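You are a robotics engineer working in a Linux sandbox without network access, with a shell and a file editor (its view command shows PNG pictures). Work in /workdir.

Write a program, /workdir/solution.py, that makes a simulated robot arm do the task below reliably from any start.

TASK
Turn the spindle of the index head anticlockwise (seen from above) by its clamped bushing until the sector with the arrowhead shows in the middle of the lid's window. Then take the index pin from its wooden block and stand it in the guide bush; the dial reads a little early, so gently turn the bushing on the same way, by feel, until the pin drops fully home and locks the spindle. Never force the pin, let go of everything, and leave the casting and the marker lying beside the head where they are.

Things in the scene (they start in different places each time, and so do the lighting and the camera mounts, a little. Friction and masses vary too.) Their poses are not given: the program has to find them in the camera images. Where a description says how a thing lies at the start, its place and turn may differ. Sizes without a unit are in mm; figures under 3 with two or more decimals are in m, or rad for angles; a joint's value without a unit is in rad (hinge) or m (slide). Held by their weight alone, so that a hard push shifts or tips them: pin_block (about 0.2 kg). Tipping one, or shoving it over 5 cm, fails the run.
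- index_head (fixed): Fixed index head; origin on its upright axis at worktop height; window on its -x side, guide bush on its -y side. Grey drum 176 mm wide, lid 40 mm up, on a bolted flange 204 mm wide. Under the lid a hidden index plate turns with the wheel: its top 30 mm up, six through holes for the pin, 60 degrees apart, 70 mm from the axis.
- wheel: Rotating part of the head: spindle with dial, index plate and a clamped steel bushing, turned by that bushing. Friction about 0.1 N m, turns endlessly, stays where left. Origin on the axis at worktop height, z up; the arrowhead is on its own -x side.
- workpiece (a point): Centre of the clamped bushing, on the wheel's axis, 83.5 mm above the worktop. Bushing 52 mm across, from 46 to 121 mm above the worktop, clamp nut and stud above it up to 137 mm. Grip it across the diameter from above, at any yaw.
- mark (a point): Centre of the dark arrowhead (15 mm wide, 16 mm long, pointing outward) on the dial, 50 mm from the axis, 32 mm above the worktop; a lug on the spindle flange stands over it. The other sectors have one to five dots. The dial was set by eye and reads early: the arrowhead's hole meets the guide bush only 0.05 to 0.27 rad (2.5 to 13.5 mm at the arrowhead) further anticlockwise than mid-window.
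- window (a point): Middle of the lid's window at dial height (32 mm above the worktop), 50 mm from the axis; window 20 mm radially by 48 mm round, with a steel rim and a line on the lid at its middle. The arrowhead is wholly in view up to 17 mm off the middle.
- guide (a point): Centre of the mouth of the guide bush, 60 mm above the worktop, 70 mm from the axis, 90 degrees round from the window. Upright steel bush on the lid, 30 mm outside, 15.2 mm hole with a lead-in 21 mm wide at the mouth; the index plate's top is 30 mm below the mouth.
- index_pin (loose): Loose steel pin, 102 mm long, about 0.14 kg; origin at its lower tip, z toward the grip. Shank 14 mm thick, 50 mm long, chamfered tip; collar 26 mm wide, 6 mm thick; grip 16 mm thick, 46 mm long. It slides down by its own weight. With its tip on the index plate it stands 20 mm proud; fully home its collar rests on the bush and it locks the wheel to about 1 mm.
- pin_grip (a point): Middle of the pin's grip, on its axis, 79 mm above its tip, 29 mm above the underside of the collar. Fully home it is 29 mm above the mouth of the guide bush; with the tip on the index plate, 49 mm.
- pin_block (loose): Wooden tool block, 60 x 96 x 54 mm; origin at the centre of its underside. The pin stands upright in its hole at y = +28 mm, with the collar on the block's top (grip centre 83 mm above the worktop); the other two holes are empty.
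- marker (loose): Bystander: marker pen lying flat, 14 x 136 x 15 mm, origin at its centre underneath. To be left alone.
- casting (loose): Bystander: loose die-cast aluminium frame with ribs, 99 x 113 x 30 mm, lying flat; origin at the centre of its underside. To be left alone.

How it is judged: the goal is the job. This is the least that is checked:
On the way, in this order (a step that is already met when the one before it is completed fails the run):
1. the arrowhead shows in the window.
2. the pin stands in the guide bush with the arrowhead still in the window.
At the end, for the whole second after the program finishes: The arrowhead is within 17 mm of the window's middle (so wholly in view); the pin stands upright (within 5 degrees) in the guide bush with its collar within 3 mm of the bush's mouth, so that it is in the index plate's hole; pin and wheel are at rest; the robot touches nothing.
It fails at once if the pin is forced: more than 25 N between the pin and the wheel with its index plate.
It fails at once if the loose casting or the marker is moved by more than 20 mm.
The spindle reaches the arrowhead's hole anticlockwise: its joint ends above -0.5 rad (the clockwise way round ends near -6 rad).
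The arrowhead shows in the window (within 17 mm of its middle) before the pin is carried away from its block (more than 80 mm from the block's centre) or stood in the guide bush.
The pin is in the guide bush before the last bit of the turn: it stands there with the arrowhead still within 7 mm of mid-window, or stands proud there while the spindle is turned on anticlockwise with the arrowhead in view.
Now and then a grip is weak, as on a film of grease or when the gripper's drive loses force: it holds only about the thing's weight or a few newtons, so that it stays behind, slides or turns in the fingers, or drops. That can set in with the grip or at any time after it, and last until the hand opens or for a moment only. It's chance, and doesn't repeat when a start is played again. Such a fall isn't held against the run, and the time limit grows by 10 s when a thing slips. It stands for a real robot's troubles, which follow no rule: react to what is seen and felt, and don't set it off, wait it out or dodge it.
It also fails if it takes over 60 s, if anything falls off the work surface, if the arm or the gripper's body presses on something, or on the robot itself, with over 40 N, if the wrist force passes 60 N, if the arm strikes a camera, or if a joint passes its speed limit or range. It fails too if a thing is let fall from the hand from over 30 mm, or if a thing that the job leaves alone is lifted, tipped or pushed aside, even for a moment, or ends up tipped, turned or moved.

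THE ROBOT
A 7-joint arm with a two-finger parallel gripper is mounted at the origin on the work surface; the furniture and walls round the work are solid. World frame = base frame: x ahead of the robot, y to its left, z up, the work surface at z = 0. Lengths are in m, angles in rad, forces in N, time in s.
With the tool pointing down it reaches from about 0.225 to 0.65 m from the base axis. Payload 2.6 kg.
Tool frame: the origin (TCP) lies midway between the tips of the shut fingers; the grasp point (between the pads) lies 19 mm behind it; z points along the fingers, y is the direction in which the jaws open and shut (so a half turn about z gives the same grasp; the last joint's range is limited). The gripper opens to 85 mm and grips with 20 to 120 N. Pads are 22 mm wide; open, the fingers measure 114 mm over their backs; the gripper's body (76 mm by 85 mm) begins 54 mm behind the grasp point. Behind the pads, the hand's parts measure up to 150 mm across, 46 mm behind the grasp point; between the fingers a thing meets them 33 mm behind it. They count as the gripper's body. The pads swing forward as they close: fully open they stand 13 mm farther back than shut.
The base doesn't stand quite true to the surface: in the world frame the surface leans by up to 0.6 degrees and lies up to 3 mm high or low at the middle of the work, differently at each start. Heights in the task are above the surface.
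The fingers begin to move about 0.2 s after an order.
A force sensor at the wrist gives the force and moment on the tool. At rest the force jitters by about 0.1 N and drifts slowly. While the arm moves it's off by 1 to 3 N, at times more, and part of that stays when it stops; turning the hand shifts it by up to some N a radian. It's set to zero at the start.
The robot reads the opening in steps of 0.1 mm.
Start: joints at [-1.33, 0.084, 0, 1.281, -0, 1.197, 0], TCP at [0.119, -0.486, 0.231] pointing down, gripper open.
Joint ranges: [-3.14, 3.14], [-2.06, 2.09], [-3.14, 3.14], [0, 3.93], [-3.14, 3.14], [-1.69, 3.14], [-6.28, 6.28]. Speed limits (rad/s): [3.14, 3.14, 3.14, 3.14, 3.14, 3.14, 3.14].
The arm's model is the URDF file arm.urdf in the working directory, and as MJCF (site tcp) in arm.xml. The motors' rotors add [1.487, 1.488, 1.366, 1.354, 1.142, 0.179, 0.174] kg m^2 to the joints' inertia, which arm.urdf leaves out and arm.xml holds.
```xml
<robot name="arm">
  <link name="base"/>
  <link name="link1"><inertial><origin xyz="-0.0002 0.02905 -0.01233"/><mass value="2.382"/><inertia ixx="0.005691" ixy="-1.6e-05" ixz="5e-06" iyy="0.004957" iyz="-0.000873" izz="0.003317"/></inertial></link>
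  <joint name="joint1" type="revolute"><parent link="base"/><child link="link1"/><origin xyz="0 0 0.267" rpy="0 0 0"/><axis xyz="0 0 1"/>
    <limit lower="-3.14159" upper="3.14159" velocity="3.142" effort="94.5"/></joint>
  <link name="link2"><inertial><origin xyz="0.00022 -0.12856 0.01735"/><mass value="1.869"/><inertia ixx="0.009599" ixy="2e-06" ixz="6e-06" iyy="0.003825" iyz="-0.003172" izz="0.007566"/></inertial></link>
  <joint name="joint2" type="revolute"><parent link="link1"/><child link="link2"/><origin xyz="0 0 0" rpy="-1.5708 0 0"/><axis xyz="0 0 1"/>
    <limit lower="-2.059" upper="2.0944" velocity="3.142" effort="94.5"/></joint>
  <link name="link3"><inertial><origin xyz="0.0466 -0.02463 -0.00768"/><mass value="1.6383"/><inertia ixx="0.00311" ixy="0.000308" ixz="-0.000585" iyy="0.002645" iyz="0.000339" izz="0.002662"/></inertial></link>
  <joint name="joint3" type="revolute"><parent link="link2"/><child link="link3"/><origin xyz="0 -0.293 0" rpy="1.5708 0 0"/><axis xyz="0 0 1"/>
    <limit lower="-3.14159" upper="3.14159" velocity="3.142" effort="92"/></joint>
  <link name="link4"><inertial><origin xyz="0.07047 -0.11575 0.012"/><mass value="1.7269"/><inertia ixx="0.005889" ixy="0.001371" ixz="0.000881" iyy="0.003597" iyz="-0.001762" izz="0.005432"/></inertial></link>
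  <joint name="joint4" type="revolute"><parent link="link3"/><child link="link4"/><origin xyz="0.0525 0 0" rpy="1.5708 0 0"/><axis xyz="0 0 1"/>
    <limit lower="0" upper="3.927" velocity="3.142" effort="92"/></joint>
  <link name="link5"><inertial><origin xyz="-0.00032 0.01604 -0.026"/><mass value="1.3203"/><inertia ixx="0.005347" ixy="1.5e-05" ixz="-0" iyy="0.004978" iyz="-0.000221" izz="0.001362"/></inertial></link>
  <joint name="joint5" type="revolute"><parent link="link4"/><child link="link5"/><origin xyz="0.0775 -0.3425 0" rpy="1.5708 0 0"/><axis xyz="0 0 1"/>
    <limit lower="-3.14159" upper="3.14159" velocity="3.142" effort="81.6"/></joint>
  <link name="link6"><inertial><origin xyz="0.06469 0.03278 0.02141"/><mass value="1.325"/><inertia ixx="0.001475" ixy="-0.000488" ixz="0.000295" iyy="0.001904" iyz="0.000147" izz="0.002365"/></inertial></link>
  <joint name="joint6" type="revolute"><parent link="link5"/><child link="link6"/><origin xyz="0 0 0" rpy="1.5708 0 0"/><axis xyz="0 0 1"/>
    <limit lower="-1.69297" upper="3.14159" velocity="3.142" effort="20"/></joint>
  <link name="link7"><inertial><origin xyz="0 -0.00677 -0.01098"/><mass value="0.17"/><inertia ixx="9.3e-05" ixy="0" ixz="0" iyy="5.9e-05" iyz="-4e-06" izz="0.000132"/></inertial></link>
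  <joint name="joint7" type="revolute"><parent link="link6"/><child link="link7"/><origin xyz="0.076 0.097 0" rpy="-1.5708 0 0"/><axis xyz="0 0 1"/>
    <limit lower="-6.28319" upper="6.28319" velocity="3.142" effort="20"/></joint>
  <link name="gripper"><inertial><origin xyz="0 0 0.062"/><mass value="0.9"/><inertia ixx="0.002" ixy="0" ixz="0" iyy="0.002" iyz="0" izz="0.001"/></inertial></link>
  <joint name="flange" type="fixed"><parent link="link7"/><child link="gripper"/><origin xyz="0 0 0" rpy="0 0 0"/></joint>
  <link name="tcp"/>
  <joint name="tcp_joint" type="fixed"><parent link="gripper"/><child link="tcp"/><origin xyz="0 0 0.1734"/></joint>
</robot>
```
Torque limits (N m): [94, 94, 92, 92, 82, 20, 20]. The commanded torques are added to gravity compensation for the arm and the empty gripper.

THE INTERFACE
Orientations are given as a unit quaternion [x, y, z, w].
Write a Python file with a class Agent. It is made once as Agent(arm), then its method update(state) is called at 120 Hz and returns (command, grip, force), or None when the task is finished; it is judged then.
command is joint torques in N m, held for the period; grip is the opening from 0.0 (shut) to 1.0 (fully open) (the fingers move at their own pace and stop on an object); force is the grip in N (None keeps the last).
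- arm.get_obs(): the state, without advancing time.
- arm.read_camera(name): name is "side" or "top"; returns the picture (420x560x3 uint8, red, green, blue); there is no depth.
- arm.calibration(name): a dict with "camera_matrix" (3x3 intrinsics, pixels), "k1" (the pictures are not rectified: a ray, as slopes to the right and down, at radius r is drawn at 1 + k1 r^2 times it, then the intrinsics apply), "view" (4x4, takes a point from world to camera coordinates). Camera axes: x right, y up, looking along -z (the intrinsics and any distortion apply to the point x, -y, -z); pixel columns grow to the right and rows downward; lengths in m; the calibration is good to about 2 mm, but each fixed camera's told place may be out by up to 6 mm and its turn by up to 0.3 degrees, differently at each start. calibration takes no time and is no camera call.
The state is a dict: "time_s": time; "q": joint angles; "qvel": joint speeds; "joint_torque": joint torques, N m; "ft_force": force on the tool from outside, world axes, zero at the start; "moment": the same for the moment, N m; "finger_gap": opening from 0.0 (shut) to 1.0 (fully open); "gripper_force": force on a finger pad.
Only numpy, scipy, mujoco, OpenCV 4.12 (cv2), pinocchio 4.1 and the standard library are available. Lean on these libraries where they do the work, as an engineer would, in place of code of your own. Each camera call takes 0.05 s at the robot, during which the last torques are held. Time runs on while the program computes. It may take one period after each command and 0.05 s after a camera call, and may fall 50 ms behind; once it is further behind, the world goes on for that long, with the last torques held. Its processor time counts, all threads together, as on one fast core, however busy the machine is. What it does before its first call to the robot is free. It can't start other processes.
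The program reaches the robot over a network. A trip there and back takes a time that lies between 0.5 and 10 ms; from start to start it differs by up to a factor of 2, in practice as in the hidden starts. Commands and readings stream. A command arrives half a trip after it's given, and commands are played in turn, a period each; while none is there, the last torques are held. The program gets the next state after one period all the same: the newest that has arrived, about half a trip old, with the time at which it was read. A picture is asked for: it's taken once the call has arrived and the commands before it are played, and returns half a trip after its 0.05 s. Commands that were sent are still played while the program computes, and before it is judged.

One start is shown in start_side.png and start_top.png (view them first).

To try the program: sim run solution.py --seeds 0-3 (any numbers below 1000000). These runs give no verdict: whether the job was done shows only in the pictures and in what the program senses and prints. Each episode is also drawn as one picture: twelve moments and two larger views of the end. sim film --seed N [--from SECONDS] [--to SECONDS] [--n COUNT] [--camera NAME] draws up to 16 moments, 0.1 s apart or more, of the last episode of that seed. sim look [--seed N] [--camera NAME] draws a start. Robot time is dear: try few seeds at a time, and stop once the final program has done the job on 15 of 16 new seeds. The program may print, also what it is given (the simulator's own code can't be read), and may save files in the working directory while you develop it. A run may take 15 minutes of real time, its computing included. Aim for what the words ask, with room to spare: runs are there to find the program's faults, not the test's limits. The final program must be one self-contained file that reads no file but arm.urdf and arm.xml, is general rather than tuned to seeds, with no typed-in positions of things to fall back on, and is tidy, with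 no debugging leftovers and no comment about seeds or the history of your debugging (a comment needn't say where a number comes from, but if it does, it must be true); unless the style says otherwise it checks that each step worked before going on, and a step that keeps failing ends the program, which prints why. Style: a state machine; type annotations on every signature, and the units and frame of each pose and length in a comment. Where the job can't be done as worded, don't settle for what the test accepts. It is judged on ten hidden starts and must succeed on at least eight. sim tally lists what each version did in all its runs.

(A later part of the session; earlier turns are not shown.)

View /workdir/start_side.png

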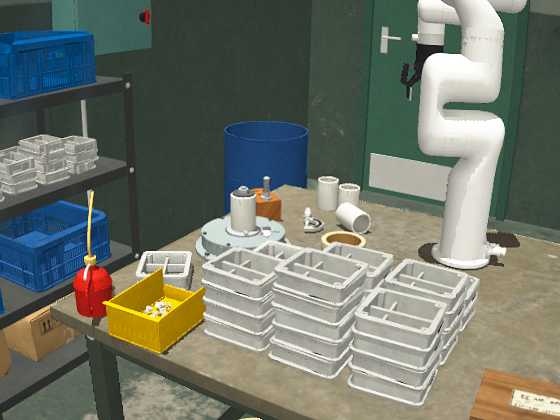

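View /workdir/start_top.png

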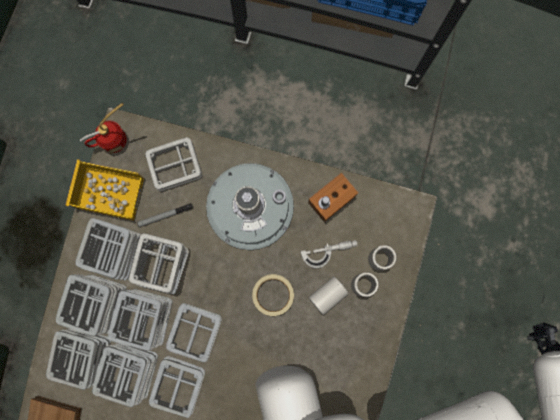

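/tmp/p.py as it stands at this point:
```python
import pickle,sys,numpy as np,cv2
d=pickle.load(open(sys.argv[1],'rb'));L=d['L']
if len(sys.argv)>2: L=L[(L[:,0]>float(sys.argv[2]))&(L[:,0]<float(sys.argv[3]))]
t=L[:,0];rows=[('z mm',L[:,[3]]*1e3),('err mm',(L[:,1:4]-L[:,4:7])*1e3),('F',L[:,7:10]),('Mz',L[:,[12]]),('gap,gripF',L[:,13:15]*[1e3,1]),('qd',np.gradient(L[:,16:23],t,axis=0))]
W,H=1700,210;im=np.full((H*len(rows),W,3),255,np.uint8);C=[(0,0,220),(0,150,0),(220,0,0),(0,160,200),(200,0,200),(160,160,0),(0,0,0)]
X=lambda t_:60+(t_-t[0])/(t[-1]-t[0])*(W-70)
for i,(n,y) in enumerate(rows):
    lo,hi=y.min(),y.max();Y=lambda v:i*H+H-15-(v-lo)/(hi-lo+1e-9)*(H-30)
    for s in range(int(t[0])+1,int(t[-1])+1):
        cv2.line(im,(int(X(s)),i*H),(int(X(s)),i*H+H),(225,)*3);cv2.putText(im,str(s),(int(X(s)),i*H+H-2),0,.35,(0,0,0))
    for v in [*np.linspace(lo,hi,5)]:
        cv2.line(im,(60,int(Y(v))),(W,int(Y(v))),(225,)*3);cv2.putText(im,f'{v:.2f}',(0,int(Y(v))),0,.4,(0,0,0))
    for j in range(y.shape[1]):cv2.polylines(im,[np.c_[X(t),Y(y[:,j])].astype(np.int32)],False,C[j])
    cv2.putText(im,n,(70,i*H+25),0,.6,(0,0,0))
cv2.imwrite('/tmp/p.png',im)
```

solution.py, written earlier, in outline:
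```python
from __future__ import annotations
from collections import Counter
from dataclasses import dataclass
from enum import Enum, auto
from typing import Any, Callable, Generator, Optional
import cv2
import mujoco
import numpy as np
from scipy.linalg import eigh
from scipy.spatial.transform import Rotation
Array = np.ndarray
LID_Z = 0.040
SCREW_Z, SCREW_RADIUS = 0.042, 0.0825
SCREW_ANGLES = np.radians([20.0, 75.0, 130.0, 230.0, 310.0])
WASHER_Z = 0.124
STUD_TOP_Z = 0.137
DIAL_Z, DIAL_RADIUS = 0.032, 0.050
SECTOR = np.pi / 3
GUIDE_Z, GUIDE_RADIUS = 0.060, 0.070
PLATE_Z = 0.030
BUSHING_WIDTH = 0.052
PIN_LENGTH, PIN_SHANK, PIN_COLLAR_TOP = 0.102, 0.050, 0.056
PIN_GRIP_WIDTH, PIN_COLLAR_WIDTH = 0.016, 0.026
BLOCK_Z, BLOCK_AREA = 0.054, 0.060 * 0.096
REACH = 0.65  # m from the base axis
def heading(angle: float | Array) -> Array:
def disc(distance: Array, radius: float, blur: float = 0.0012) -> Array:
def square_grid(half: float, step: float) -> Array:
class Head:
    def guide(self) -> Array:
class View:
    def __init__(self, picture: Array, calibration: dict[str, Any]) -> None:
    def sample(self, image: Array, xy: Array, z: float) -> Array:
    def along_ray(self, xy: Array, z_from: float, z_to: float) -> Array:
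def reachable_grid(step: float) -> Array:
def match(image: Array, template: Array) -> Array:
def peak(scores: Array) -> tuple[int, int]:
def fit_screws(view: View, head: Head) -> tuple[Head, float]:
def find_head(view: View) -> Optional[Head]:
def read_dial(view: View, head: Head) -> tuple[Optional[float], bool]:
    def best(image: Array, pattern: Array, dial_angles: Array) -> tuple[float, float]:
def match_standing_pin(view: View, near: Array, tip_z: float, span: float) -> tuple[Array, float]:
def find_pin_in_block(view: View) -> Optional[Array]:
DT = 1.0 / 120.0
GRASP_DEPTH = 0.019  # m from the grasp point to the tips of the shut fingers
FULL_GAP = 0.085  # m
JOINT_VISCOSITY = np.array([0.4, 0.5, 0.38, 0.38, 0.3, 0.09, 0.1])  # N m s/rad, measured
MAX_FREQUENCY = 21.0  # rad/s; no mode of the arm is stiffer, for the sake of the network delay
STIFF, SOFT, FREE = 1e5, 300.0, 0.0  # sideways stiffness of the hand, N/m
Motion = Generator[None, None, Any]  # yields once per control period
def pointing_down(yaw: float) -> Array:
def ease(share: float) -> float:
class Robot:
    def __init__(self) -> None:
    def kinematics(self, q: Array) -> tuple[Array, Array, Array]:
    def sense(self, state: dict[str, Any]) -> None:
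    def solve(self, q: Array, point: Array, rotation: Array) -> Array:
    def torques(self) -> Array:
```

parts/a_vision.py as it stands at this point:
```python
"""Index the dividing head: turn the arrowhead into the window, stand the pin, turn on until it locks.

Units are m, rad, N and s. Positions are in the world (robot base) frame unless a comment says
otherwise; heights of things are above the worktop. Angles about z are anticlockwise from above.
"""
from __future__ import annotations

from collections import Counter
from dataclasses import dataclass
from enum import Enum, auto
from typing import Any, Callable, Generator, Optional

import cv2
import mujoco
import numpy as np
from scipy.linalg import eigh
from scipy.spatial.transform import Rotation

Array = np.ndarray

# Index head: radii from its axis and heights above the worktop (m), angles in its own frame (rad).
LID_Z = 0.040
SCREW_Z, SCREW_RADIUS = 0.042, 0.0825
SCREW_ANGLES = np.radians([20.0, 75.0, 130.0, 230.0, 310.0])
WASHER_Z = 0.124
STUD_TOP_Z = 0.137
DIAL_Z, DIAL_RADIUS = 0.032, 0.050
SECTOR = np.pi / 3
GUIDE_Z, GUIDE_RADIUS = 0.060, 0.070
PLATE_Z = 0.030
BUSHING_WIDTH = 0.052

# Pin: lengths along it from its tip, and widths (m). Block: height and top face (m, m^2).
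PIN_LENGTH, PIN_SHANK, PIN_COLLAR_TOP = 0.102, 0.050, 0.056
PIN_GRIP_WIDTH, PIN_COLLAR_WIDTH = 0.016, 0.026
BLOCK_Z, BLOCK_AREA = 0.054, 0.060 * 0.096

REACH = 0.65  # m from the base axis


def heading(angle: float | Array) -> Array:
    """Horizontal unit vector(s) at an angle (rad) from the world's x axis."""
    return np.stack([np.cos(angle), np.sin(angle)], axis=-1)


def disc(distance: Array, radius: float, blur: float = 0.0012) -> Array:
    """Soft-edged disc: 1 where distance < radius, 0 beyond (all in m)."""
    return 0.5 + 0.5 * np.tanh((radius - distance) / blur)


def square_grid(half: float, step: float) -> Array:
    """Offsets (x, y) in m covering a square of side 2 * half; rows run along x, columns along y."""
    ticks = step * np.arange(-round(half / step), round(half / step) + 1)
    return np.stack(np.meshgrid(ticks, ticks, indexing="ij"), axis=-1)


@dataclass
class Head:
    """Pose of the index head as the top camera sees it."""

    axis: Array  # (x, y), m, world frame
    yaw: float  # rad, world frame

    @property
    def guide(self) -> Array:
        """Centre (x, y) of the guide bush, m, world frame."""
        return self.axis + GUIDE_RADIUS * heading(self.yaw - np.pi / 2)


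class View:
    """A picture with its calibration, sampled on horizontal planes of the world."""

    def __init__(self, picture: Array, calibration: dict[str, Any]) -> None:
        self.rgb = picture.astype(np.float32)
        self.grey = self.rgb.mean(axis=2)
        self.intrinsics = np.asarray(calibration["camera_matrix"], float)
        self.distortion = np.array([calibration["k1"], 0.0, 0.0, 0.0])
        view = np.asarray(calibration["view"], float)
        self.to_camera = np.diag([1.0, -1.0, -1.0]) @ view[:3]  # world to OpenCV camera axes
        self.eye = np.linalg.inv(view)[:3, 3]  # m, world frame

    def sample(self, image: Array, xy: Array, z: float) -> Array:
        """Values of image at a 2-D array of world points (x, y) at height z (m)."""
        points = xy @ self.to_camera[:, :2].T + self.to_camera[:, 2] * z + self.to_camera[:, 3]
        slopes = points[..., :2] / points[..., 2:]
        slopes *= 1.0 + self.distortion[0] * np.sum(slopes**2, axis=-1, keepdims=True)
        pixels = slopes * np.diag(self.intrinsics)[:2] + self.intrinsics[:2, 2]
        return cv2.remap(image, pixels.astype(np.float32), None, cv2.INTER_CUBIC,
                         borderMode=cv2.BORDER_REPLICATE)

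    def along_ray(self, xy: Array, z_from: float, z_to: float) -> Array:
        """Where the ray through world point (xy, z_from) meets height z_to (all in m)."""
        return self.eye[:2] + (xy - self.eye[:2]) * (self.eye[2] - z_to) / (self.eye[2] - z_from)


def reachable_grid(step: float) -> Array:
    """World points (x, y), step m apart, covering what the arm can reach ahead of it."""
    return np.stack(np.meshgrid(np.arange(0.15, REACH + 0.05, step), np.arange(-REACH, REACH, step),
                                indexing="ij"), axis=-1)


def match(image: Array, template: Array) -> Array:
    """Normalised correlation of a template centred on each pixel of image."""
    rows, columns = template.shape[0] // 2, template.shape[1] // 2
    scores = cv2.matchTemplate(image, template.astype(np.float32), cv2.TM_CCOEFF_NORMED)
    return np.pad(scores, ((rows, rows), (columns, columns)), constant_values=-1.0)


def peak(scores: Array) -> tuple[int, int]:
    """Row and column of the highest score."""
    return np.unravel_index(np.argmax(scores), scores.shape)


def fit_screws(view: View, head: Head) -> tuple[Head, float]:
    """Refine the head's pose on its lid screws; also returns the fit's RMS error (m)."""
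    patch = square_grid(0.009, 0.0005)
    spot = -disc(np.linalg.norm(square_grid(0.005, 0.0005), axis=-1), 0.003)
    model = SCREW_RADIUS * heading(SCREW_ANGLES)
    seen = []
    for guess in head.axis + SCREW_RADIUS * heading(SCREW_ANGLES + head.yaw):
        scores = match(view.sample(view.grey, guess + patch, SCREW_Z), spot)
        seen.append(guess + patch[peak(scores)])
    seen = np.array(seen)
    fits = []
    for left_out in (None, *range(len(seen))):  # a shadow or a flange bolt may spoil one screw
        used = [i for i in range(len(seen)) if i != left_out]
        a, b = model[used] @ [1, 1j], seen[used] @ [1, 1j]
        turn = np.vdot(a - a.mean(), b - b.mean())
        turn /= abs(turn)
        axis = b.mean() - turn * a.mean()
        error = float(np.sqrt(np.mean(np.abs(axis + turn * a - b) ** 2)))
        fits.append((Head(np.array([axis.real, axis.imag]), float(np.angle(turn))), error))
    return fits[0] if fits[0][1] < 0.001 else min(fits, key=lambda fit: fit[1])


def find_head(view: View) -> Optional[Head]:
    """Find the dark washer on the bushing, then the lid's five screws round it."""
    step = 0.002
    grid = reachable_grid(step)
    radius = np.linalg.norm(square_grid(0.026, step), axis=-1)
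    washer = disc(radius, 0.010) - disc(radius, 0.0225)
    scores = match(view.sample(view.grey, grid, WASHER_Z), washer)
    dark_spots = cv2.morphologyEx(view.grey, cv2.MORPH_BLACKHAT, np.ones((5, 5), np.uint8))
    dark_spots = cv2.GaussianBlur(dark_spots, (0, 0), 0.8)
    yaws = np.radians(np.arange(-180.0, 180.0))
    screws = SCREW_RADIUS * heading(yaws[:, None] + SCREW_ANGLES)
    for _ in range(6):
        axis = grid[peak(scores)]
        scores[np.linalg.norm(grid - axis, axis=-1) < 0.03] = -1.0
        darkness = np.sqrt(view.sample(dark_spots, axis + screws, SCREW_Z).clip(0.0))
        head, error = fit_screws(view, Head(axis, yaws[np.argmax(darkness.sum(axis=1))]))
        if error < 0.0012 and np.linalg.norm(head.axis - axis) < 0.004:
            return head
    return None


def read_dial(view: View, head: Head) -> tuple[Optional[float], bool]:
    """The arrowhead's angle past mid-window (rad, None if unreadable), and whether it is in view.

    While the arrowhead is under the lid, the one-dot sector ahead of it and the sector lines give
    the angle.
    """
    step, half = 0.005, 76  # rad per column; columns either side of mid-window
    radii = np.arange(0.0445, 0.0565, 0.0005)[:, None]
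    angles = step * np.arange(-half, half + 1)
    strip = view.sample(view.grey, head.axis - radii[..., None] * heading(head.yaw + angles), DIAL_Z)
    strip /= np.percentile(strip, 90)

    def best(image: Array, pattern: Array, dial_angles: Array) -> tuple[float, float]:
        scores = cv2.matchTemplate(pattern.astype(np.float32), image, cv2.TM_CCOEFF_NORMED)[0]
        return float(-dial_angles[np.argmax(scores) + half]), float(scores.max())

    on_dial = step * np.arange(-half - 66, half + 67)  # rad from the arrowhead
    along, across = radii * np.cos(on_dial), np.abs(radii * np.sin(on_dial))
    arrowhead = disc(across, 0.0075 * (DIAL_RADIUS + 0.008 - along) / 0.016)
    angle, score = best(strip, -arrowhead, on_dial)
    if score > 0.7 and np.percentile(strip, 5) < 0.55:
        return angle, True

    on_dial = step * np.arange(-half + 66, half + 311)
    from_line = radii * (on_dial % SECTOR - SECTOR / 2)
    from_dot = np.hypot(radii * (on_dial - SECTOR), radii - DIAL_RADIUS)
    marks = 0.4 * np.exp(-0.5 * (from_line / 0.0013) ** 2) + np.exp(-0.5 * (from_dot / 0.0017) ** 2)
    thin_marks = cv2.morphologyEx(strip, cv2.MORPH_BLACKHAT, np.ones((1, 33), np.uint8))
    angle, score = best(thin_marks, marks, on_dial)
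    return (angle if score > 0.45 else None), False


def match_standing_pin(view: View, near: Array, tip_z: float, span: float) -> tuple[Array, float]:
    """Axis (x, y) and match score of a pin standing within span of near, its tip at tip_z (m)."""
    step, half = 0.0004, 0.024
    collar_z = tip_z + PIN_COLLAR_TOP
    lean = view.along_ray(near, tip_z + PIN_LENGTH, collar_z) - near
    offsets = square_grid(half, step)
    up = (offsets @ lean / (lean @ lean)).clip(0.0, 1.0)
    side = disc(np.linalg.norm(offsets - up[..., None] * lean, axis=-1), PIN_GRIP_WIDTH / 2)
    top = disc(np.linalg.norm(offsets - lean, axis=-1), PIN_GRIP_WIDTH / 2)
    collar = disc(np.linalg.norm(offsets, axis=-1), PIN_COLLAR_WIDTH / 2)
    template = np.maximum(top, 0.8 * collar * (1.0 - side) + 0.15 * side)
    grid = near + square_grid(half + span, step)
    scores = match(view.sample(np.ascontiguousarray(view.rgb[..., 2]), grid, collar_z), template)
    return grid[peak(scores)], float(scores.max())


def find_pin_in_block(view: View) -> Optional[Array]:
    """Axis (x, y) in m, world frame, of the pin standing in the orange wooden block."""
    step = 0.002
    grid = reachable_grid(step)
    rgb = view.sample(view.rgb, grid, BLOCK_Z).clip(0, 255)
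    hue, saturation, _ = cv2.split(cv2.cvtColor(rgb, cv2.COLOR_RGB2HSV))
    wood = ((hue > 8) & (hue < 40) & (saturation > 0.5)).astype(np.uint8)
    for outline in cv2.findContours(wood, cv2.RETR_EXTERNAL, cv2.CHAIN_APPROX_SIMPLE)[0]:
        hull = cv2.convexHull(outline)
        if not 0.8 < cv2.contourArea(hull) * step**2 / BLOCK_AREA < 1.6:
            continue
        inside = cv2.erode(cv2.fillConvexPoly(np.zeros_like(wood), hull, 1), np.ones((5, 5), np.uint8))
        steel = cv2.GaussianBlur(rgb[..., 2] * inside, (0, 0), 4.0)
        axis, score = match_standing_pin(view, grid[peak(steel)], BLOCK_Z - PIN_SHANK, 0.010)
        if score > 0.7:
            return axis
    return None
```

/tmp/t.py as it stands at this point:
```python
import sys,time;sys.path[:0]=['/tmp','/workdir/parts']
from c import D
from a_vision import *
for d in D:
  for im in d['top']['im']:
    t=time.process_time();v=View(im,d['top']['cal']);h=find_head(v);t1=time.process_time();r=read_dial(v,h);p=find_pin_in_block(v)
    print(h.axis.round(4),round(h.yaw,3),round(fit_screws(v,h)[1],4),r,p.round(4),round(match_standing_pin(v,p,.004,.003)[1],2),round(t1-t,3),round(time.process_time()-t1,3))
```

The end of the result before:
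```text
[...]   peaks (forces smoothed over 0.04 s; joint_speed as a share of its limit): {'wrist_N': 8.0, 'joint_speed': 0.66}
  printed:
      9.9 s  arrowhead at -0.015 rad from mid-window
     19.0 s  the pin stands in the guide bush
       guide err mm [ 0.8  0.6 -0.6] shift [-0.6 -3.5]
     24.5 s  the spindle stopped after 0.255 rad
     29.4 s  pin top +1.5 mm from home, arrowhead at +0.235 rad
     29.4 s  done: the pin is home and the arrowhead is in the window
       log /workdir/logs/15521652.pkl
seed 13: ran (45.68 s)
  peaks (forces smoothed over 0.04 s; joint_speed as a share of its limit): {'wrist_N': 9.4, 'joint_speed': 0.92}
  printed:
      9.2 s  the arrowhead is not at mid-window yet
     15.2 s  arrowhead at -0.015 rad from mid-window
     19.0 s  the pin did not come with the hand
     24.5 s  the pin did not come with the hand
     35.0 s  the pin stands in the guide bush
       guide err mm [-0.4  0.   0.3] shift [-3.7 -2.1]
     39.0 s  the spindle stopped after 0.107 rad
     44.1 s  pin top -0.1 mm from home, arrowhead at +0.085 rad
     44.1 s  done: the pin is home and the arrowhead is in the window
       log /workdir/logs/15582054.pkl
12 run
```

```bash
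cd /workdir; python /tmp/p.py logs/15582054.pkl 2 28; cp /tmp/p.png /tmp/p1.png;  python /tmp/p.py logs/15527093.pkl 2 20; cp /tmp/p.png /tmp/p2.png; python /tmp/p.py logs/15447163.pkl 10 15; sim tally | tail -5
cat > /tmp/d.py <<'E'
import sys,pickle,glob;sys.path.insert(0,'/workdir')
from solution import *
T=[]
for f in sys.argv[1:]:
    d=pickle.load(open(f,'rb'));h=Head(*d['head'])
    for t,im in d['V']:
        v=View(im,d['cal']);r=read_dial(v,h);g=h.axis-square_grid(.1,.0007)
        o=v.sample(v.rgb,g,.032).clip(0,255).astype(np.uint8)[...,::-1].copy();cv2.putText(o,f'{t:.0f} {r[0] and round(r[0],3)} {r[1]}',(5,15),0,.5,(0,0,255));T.append(o)
while len(T)%6:T.append(T[0]*0)
cv2.imwrite('/tmp/d.png',np.vstack([np.hstack(T[i:i+6]) for i in range(0,len(T),6)]))
E
python /tmp/d.py logs/15582054.pkl logs/15527093.pkl logs/15447163.pkl logs/15514366.pkl logs/15355318.pkl logs/15356627.pkl
```

View /tmp/p1.png

View /tmp/p2.png

View /tmp/d.png

```text
version 1, cap.py: 8 runs, on seeds 0-7; peak wrist force 0 N, highest fall 0 mm, largest shift of a thing to be left alone 0 mm
version 2, ident.py: 2 runs, on seeds 0-1; peak wrist force 3 N, highest fall 0 mm, largest shift of a thing to be left alone 0 mm
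version 3, dev.py: 2 runs, on seeds 0-1; peak wrist force 22 N, highest fall 5 mm, largest shift of a thing to be left alone 0 mm
version 4, dev.py: 12 runs, on seeds 2-13; peak wrist force 14 N, highest fall 10 mm, largest shift of a thing to be left alone 1 mm
The program as it stands hasn't run.
```

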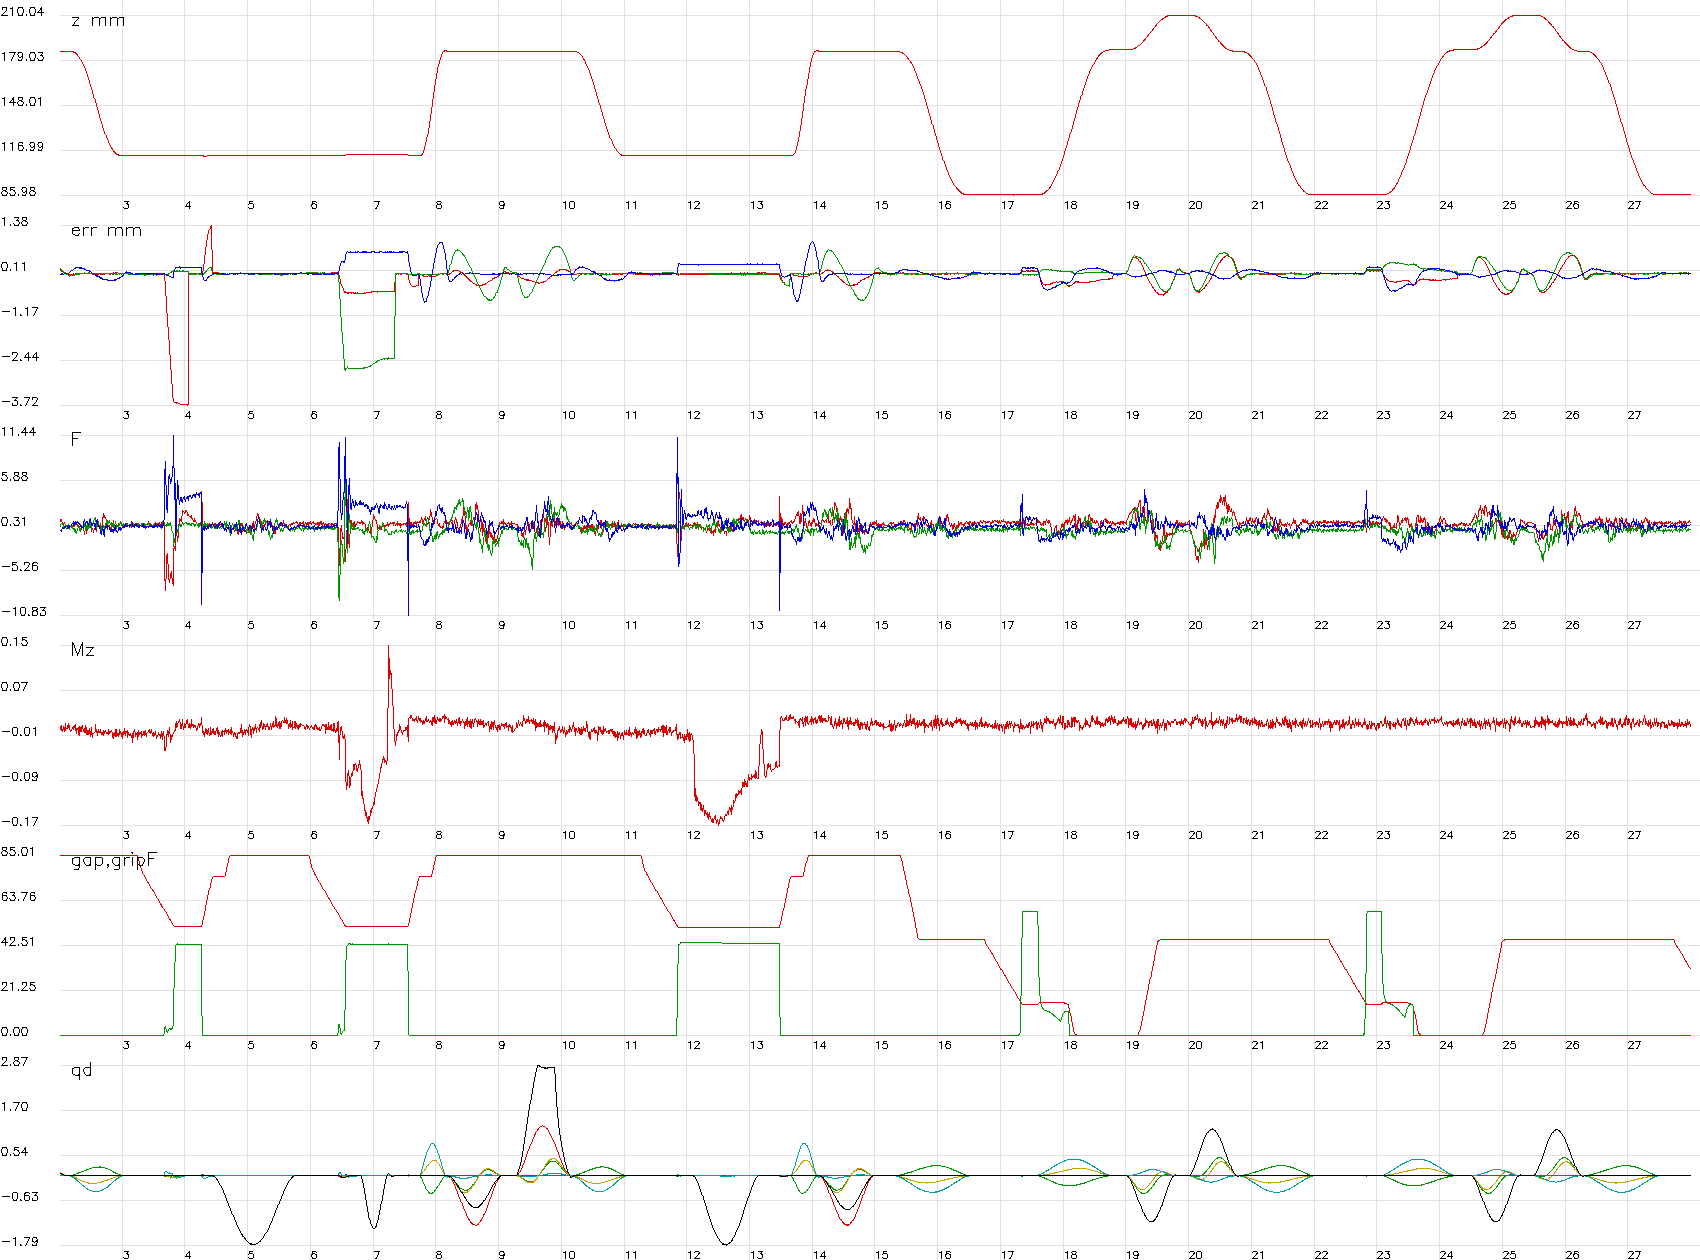

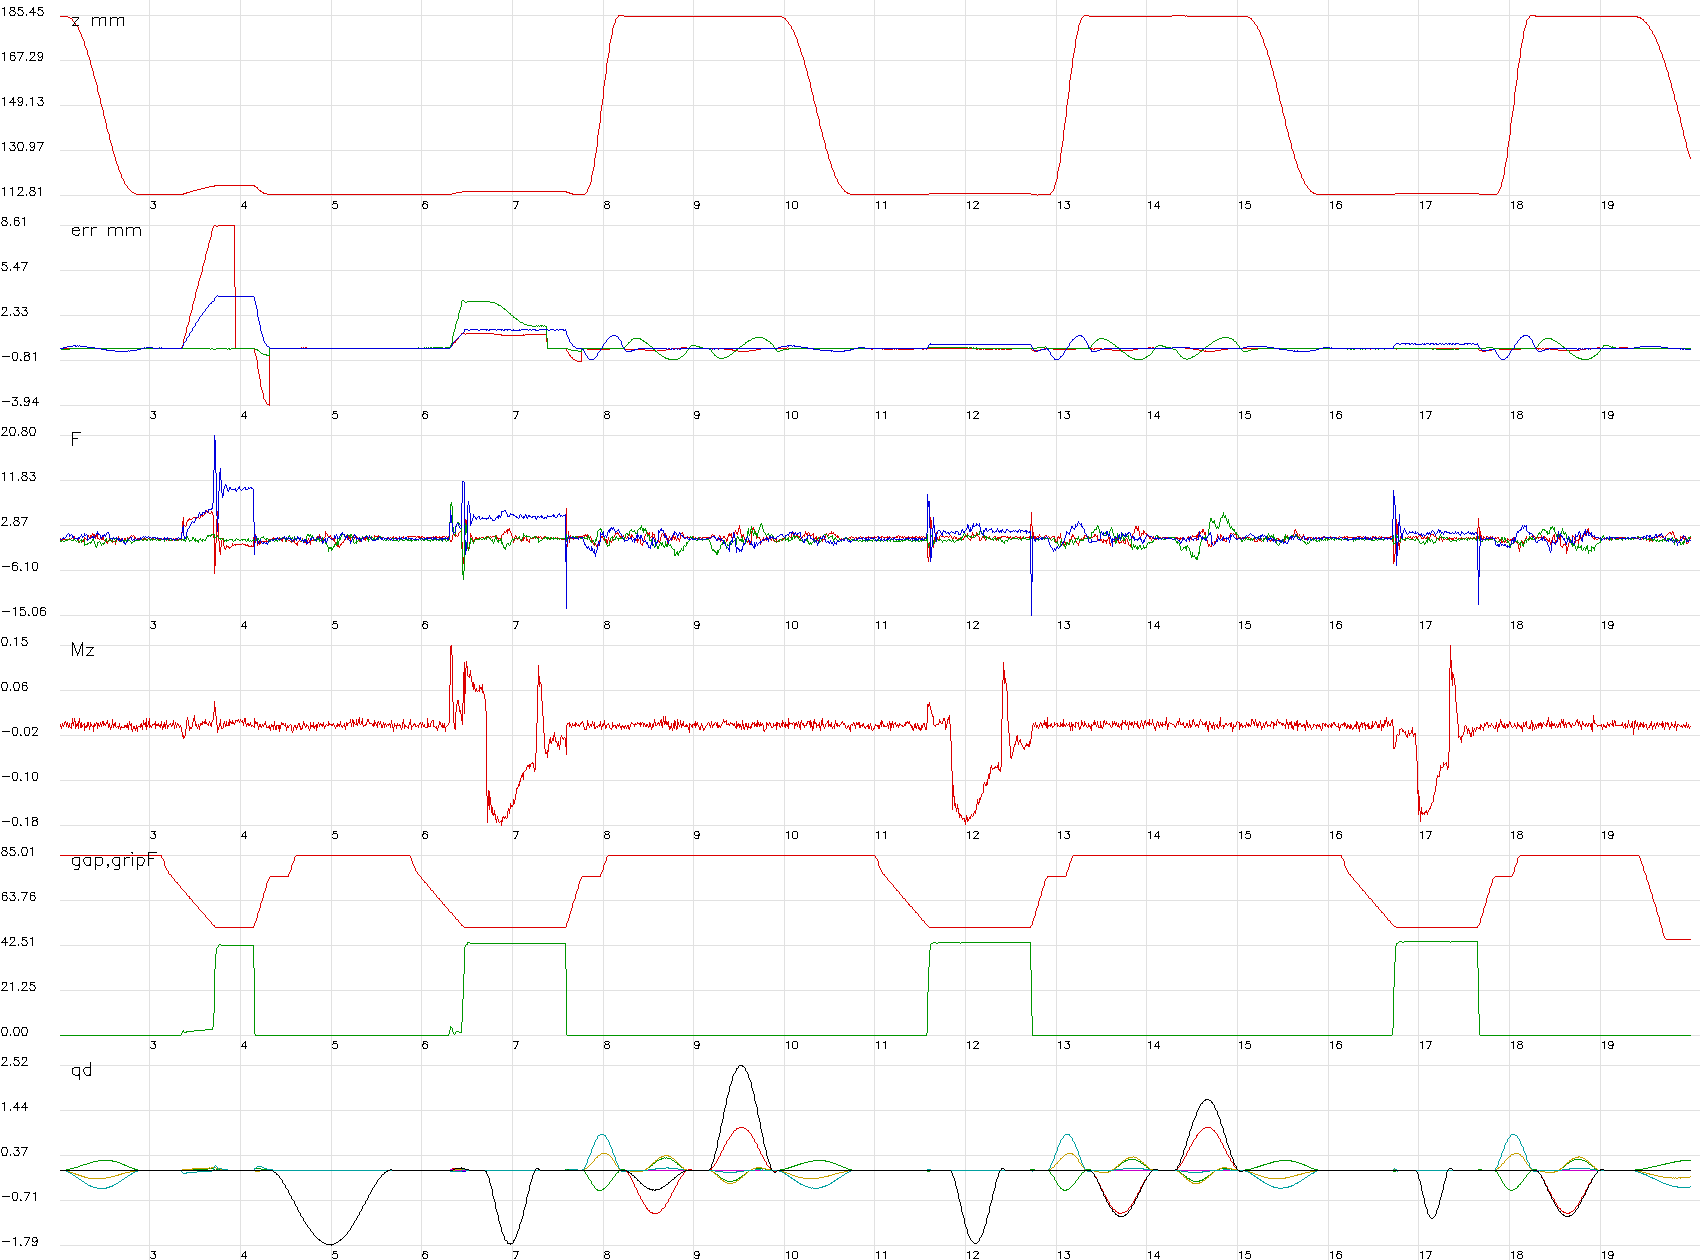

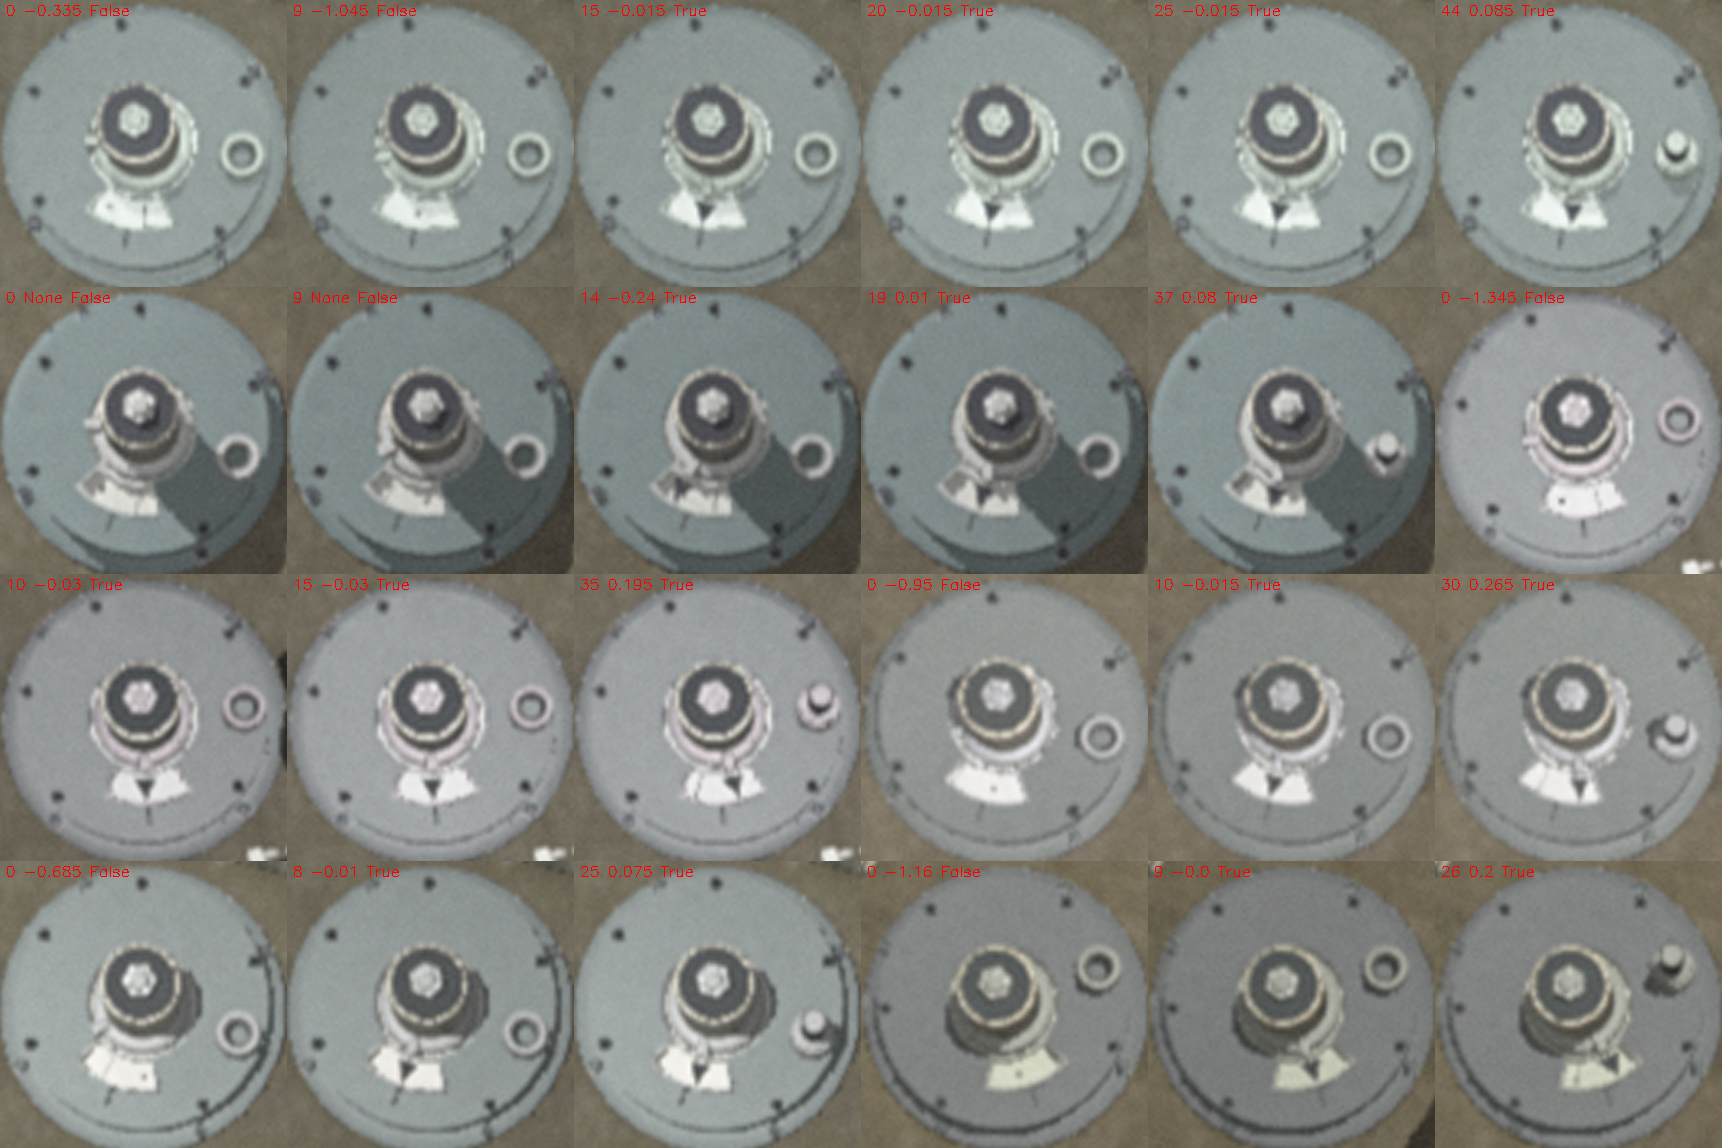

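```bash
cd /workdir; cat > /tmp/g.py <<'E'
import pickle,glob,sys,numpy as np
from scipy import ndimage as ni
for f in sys.argv[1:]:
    L=pickle.load(open(f,'rb'))['L'];lab,n=ni.label((L[:,14]>1)&(L[:,13]>.005));o=[]
    for i in range(1,n+1):
        k=np.where(lab==i)[0]
        if len(k)>40:
            F=L[k[18:-4],14];o.append(f'[{L[k[0],0]:.1f}-{L[k[-1],0]:.1f} gap{1e3*np.median(L[k,13]):.1f} F{F.min():.0f}-{F.max():.0f}]')
    print(f[5:],*o)
E
python /tmp/g.py logs/*; python -c "
import pickle,numpy as np
np.set_printoptions(precision=2,suppress=True,linewidth=150)
for f,a,b in(('15447163',12,13.3),('15582054',17.4,18.3)):
  L=pickle.load(open(f'logs/{f}.pkl','rb'))['L'];L=L[(L[:,0]>a)&(L[:,0]<b)][::4];print(L[:,[0,3,9,13,14]]*[1,1e3,1,1e3,1])"
python - <<'E'
p='/workdir/parts/a_vision.py';s=open(p).read()
a=s.index('def read_dial');b=s.index('def match_standing_pin')
s=s[:a]+'''def read_dial(view: View, first_view: View, head: Head) -> tuple[Optional[float], bool]:
    """The arrowhead's angle past mid-window (rad, None if unreadable), and whether it is in view.

    While the arrowhead is under the lid, the one-dot sector ahead of it and the sector lines give
    the angle. The first picture of the run tells which dark patches are only shadows.
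    """
    step, half = 0.005, 76  # rad per column; columns either side of mid-window
    radii = np.arange(0.0445, 0.0565, 0.0005)[:, None]
    window = head.axis - radii[..., None] * heading(head.yaw + step * np.arange(-half, half + 1))
    strip, first_strip = (v.sample(v.grey, window, DIAL_Z) for v in (view, first_view))
    mark_size = np.ones((1, 33), np.uint8)
    unshaded = strip / cv2.morphologyEx(first_strip, cv2.MORPH_CLOSE, mark_size)

    def best(image: Array, pattern: Array, on_dial: Array) -> tuple[float, float]:
        scores = cv2.matchTemplate(pattern.astype(np.float32), image, cv2.TM_CCOEFF_NORMED)[0]
        return float(scores.max()), float(-on_dial[np.argmax(scores) + half])

    on_dial = step * np.arange(-half - 72, half + 73)  # rad from the arrowhead
    along, across = radii * np.cos(on_dial), np.abs(radii * np.sin(on_dial))
    arrowhead = disc(across, 0.0075 * (DIAL_RADIUS + 0.008 - along) / 0.016)
    matches = [best(image, -arrowhead, on_dial) for image in (strip, unshaded)
               if np.percentile(image, 5) < 0.7 * np.percentile(image, 80)]
    score, angle = max(matches, default=(0.0, 0.0))
    if DEBUG: print('   arrow',np.round(matches,2).tolist(),end=' ')
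    if score > 0.75:
        return angle, True

    on_dial = step * np.arange(-half + 84, half + 311)
    from_line = radii * (on_dial % SECTOR - SECTOR / 2)
    from_dot = np.hypot(radii * (on_dial - SECTOR), radii - DIAL_RADIUS)
    marks = 0.4 * np.exp(-0.5 * (from_line / 0.0013) ** 2) + np.exp(-0.5 * (from_dot / 0.0017) ** 2)
    score, angle = best(cv2.morphologyEx(strip, cv2.MORPH_BLACKHAT, mark_size), marks, on_dial)
    if DEBUG: print('marks',round(score,2),angle,end=' ')
    return (angle if score > 0.45 else None), False


'''+s[b:]
open(p,'w').write(s)
E
cat > /tmp/e.py <<'E'
import sys,pickle,glob;sys.path.insert(0,'/workdir/parts')
import a_vision as A
from a_vision import *
A.DEBUG=1
for f in sys.argv[1:]:
    d=pickle.load(open(f,'rb'));h=Head(*d['head']);v0=View(d['V'][0][1],d['cal']);print(f)
    for t,im in d['V']: print(read_dial(View(im,d['cal']),v0,h))
E
python /tmp/e.py logs/*
```

```text
15355318.pkl [3.4-3.9 gap51.2 F47-48] [5.6-6.8 gap51.1 F49-49] [10.1-16.4 gap14.5 F58-60] [18.9-20.4 gap50.9 F48-48]
15356627.pkl [3.4-4.0 gap51.1 F44-45] [5.6-7.2 gap51.0 F45-46] [10.6-16.5 gap14.5 F58-60] [19.0-21.6 gap50.7 F48-48]
15429318.pkl [3.6-4.3 gap51.1 F3-43] [6.5-8.0 gap51.2 F43-43] [11.9-18.6 gap14.5 F58-60] [21.4-23.2 gap50.9 F43-43]
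15432705.pkl [3.5-4.2 gap51.2 F2-42] [6.5-8.0 gap51.2 F43-44] [11.8-18.6 gap14.5 F58-60] [21.4-24.2 gap50.9 F43-43]
15435649.pkl [3.8-4.3 gap51.0 F43-44] [6.5-8.6 gap51.1 F43-44] [12.8-19.3 gap14.5 F58-60] [22.1-24.9 gap50.9 F43-44]
15447163.pkl [3.6-4.1 gap51.0 F44-44] [6.3-8.4 gap51.1 F42-43] [12.2-12.9 gap15.6 F2-58] [17.8-24.5 gap14.5 F58-60] [27.3-30.2 gap50.9 F43-44]
15471581.pkl [3.8-4.2 gap51.1 F44-44] [6.5-7.6 gap51.1 F43-43] [11.4-17.9 gap14.5 F58-60] [20.8-23.1 gap51.0 F43-44]
15473641.pkl [3.7-4.3 gap51.0 F42-43] [6.6-8.3 gap51.2 F42-43] [12.3-18.9 gap14.5 F58-60] [21.7-23.4 gap51.0 F43-43]
15478351.pkl [3.8-4.3 gap51.0 F44-44] [6.5-7.8 gap51.0 F43-43] [11.4-18.0 gap14.5 F58-60] [20.9-23.7 gap50.9 F43-44]
15488871.pkl [3.5-4.2 gap51.0 F3-43] [6.4-7.8 gap51.0 F43-43] [11.4-17.8 gap14.5 F58-60] [20.6-22.1 gap50.9 F43-43]
15514366.pkl [3.8-4.2 gap51.1 F43-43] [6.5-8.1 gap51.2 F43-43] [11.9-18.6 gap14.5 F58-60] [21.4-24.8 gap51.0 F44-44]
15521652.pkl [3.7-4.2 gap51.0 F44-44] [6.4-8.2 gap51.2 F43-43] [12.1-18.8 gap14.5 F58-60] [21.7-24.8 gap50.9 F43-44]
15527093.pkl [3.4-4.2 gap50.9 F2-43] [6.4-7.6 gap50.9 F43-44] [11.6-12.7 gap51.0 F43-44] [16.7-17.7 gap51.0 F44-44] [21.3-28.3 gap14.5 F58-59] [31.2-32.5 gap50.7 F43-44]
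15582054.pkl [3.7-4.3 gap51.1 F16-43] [6.5-7.6 gap51.1 F43-43] [11.8-13.5 gap51.0 F43-44] [17.3-18.1 gap15.3 F6-58] [22.8-23.6 gap15.3 F8-58] [28.3-34.8 gap14.5 F58-60] [37.7-39.3 gap50.9 F43-44]
[[ 12.01  86.02  -0.49  24.12   0.  ]
 [ 12.04  86.01  -0.58  22.43   0.  ]
 [ 12.07  86.02  -0.54  20.73   0.  ]
 [ 12.11  86.02  -0.18  19.17   0.  ]
 [ 12.14  86.02  -0.43  17.47   0.  ]
 [ 12.18  86.02   0.08  15.78   1.56]
 [ 12.21  86.16   3.95  14.47  56.43]
 [ 12.24  86.19   0.02  14.47  58.38]
 [ 12.28  86.17   0.39  14.47  58.4 ]
 [ 12.31  86.18   0.43  14.47  58.39]
 [ 12.34  86.17   0.3   14.47  58.39]
 [ 12.38  86.18   0.29  14.47  58.39]
 [ 12.41  86.19   0.35  14.47  58.39]
 [ 12.44  86.13  -1.66  15.26  23.75]
 [ 12.47  86.1   -1.47  15.65   7.98]
 [ 12.51  86.36  -1.16  15.78   5.09]
 [ 12.54  86.96  -1.    15.78   4.44]
 [ 12.57  87.93  -1.17  15.78   4.21]
 [ 12.61  89.28  -1.42  15.78   4.06]
 [ 12.64  91.05  -0.93  15.78   3.86]
 [ 12.68  93.23  -0.96  15.78   3.63]
 [ 12.71  95.8   -1.02  15.78   3.35]
 [ 12.74  98.76  -1.19  15.78   3.04]
 [ 12.78 102.14  -1.08  15.78   2.7 ]
 [ 12.81 105.85  -0.36  15.78   2.32]
 [ 12.84 109.9   -0.91  15.65   3.35]
 [ 12.88 114.23  -0.95  15.52   3.91]
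 [ 12.91 118.8   -1.24  15.26   4.07]
 [ 12.94 123.54  -0.22  14.08   0.  ]
 [ 12.97 128.48  -0.57   8.74   0.  ]
 [ 13.01 133.49  -0.17   3.39   0.  ]
 [ 13.04 138.54   0.19   0.39   0.  ]
 [ 13.07 143.54   0.28   0.     0.  ]
 [ 13.11 148.45  -0.33   0.     0.  ]
 [ 13.14 153.21  -0.23   0.     0.  ]
 [ 13.18 157.77  -0.45   0.     0.  ]
 [ 13.21 162.1   -0.07   0.     0.  ]
 [ 13.24 166.12  -0.19   0.     0.  ]
 [ 13.28 169.82  -0.12   0.     0.  ]]
[[ 17.41  86.16   1.29  14.47  58.37]
 [ 17.44  86.17   1.14  14.47  58.37]
 [ 17.48  86.16   0.96  14.47  58.37]
 [ 17.51  86.17   0.89  14.47  58.37]
 [ 17.54  86.17   0.99  14.47  58.37]
 [ 17.57  86.17   0.5   14.47  58.37]
 [ 17.61  86.18  -1.48  14.99  31.09]
 [ 17.64  86.25  -1.81  15.39  15.14]
 [ 17.68  86.67  -1.59  15.52  12.43]
 [ 17.71  87.5   -1.35  15.52  11.79]
 [ 17.74  88.73  -1.62  15.52  11.4 ]
 [ 17.77  90.37  -1.28  15.52  10.89]
 [ 17.81  92.45  -1.77  15.52  10.27]
 [ 17.84  94.94  -1.28  15.52   9.57]
 [ 17.88  97.8   -1.09  15.52   8.77]
 [ 17.91 101.1   -0.62  15.52   7.9 ]
 [ 17.94 104.76  -1.49  15.52   6.95]
 [ 17.98 108.75  -0.38  15.39   7.98]
 [ 18.01 113.    -0.61  15.12  10.36]
 [ 18.04 117.49  -0.48  14.86  11.15]
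 [ 18.07 122.18  -0.33  14.47  11.15]
 [ 18.11 127.07  -0.51  11.08   0.  ]
 [ 18.14 132.1   -0.02   5.74   0.  ]
 [ 18.18 137.2    0.51   1.04   0.  ]
 [ 18.21 142.27  -0.84   0.13   0.  ]
 [ 18.24 147.22  -0.12   0.     0.  ]
 [ 18.27 152.02  -0.09   0.     0.  ]]
logs/15355318.pkl
   arrow [] marks 0.93 -0.685 (-0.685, False)
   arrow [[0.98, -0.01], [0.98, -0.01]] (-0.01, True)
   arrow [[0.98, 0.08], [0.98, 0.08]] (0.075, True)
logs/15356627.pkl
   arrow [] marks 0.95 -1.16 (-1.16, False)
   arrow [[0.98, -0.0], [0.98, -0.0]] (-0.0, True)
   arrow [[0.96, 0.2], [0.96, 0.2]] (0.2, True)
logs/15429318.pkl
   arrow [] marks 0.83 -0.895 (-0.895, False)
   arrow [[0.96, -0.01], [0.97, -0.01]] (-0.01, True)
   arrow [[0.97, 0.12], [0.98, 0.12]] (0.115, True)
logs/15432705.pkl
   arrow [] marks 0.92 -0.88 (-0.88, False)
   arrow [[0.99, -0.01], [0.99, -0.01]] (-0.01, True)
   arrow [[0.97, 0.2], [0.98, 0.2]] (0.2, True)
logs/15435649.pkl
   arrow [] marks 0.84 -1.4000000000000001 (-1.4000000000000001, False)
   arrow [[0.98, -0.02], [0.98, -0.02]] (-0.015, True)
   arrow [[0.98, 0.21], [0.98, 0.21]] (0.21, True)
logs/15447163.pkl
   arrow [] marks 0.9 -1.345 (-1.345, False)
   arrow [[0.98, -0.03], [0.98, -0.02]] (-0.03, True)
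   arrow [[0.98, -0.03], [0.98, -0.02]] (-0.025, True)
   arrow [[0.96, 0.2], [0.96, 0.2]] (0.195, True)
logs/15471581.pkl
   arrow [] marks 0.73 -0.51 (-0.51, False)
   arrow [[0.99, -0.01], [0.98, -0.01]] (-0.01, True)
   arrow [[0.98, 0.16], [0.98, 0.16]] (0.155, True)
logs/15473641.pkl
   arrow [] marks 0.91 -1.17 (-1.17, False)
   arrow [[0.98, -0.0], [0.98, -0.0]] (-0.0, True)
   arrow [[0.98, 0.1], [0.98, 0.1]] (0.095, True)
logs/15478351.pkl
   arrow [] marks 0.96 -0.62 (-0.62, False)
   arrow [[0.99, -0.02], [0.99, -0.02]] (-0.015, True)
   arrow [[0.97, 0.22], [0.97, 0.22]] (0.215, True)
logs/15488871.pkl
   arrow [[0.37, -0.24]] marks 0.88 -0.78 (-0.78, False)
   arrow [[0.82, -0.0], [0.96, -0.0]] (-0.0, True)
   arrow [[0.82, 0.08], [0.97, 0.08]] (0.085, True)
logs/15514366.pkl
   arrow [] marks 0.96 -0.9500000000000001 (-0.9500000000000001, False)
   arrow [[0.98, -0.02], [0.98, -0.02]] (-0.015, True)
   arrow [[0.98, 0.26], [0.98, 0.26]] (0.265, True)
logs/15521652.pkl
   arrow [] marks 0.97 -1.115 (-1.115, False)
   arrow [[0.99, -0.02], [0.99, -0.02]] (-0.015, True)
   arrow [[0.98, 0.24], [0.98, 0.24]] (0.23500000000000001, True)
logs/15527093.pkl
   arrow [[0.63, -0.36]] marks 0.27 -0.875 (None, False)
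   arrow [[0.63, -0.36]] marks 0.41 -0.77 (None, False)
   arrow [[0.86, -0.24], [0.93, -0.22]] (-0.225, True)
   arrow [[0.83, 0.01], [0.89, 0.0]] (0.005, True)
   arrow [[0.83, 0.08], [0.87, 0.08]] (0.075, True)
logs/15582054.pkl
   arrow [] marks 0.78 -1.3800000000000001 (-1.3800000000000001, False)
   arrow [] marks 0.96 -1.045 (-1.045, False)
   arrow [[0.97, -0.02], [0.98, -0.02]] (-0.015, True)
   arrow [[0.97, -0.02], [0.98, -0.02]] (-0.02, True)
   arrow [[0.97, -0.02], [0.98, -0.02]] (-0.015, True)
   arrow [[0.98, 0.08], [0.98, 0.08]] (0.085, True)
```

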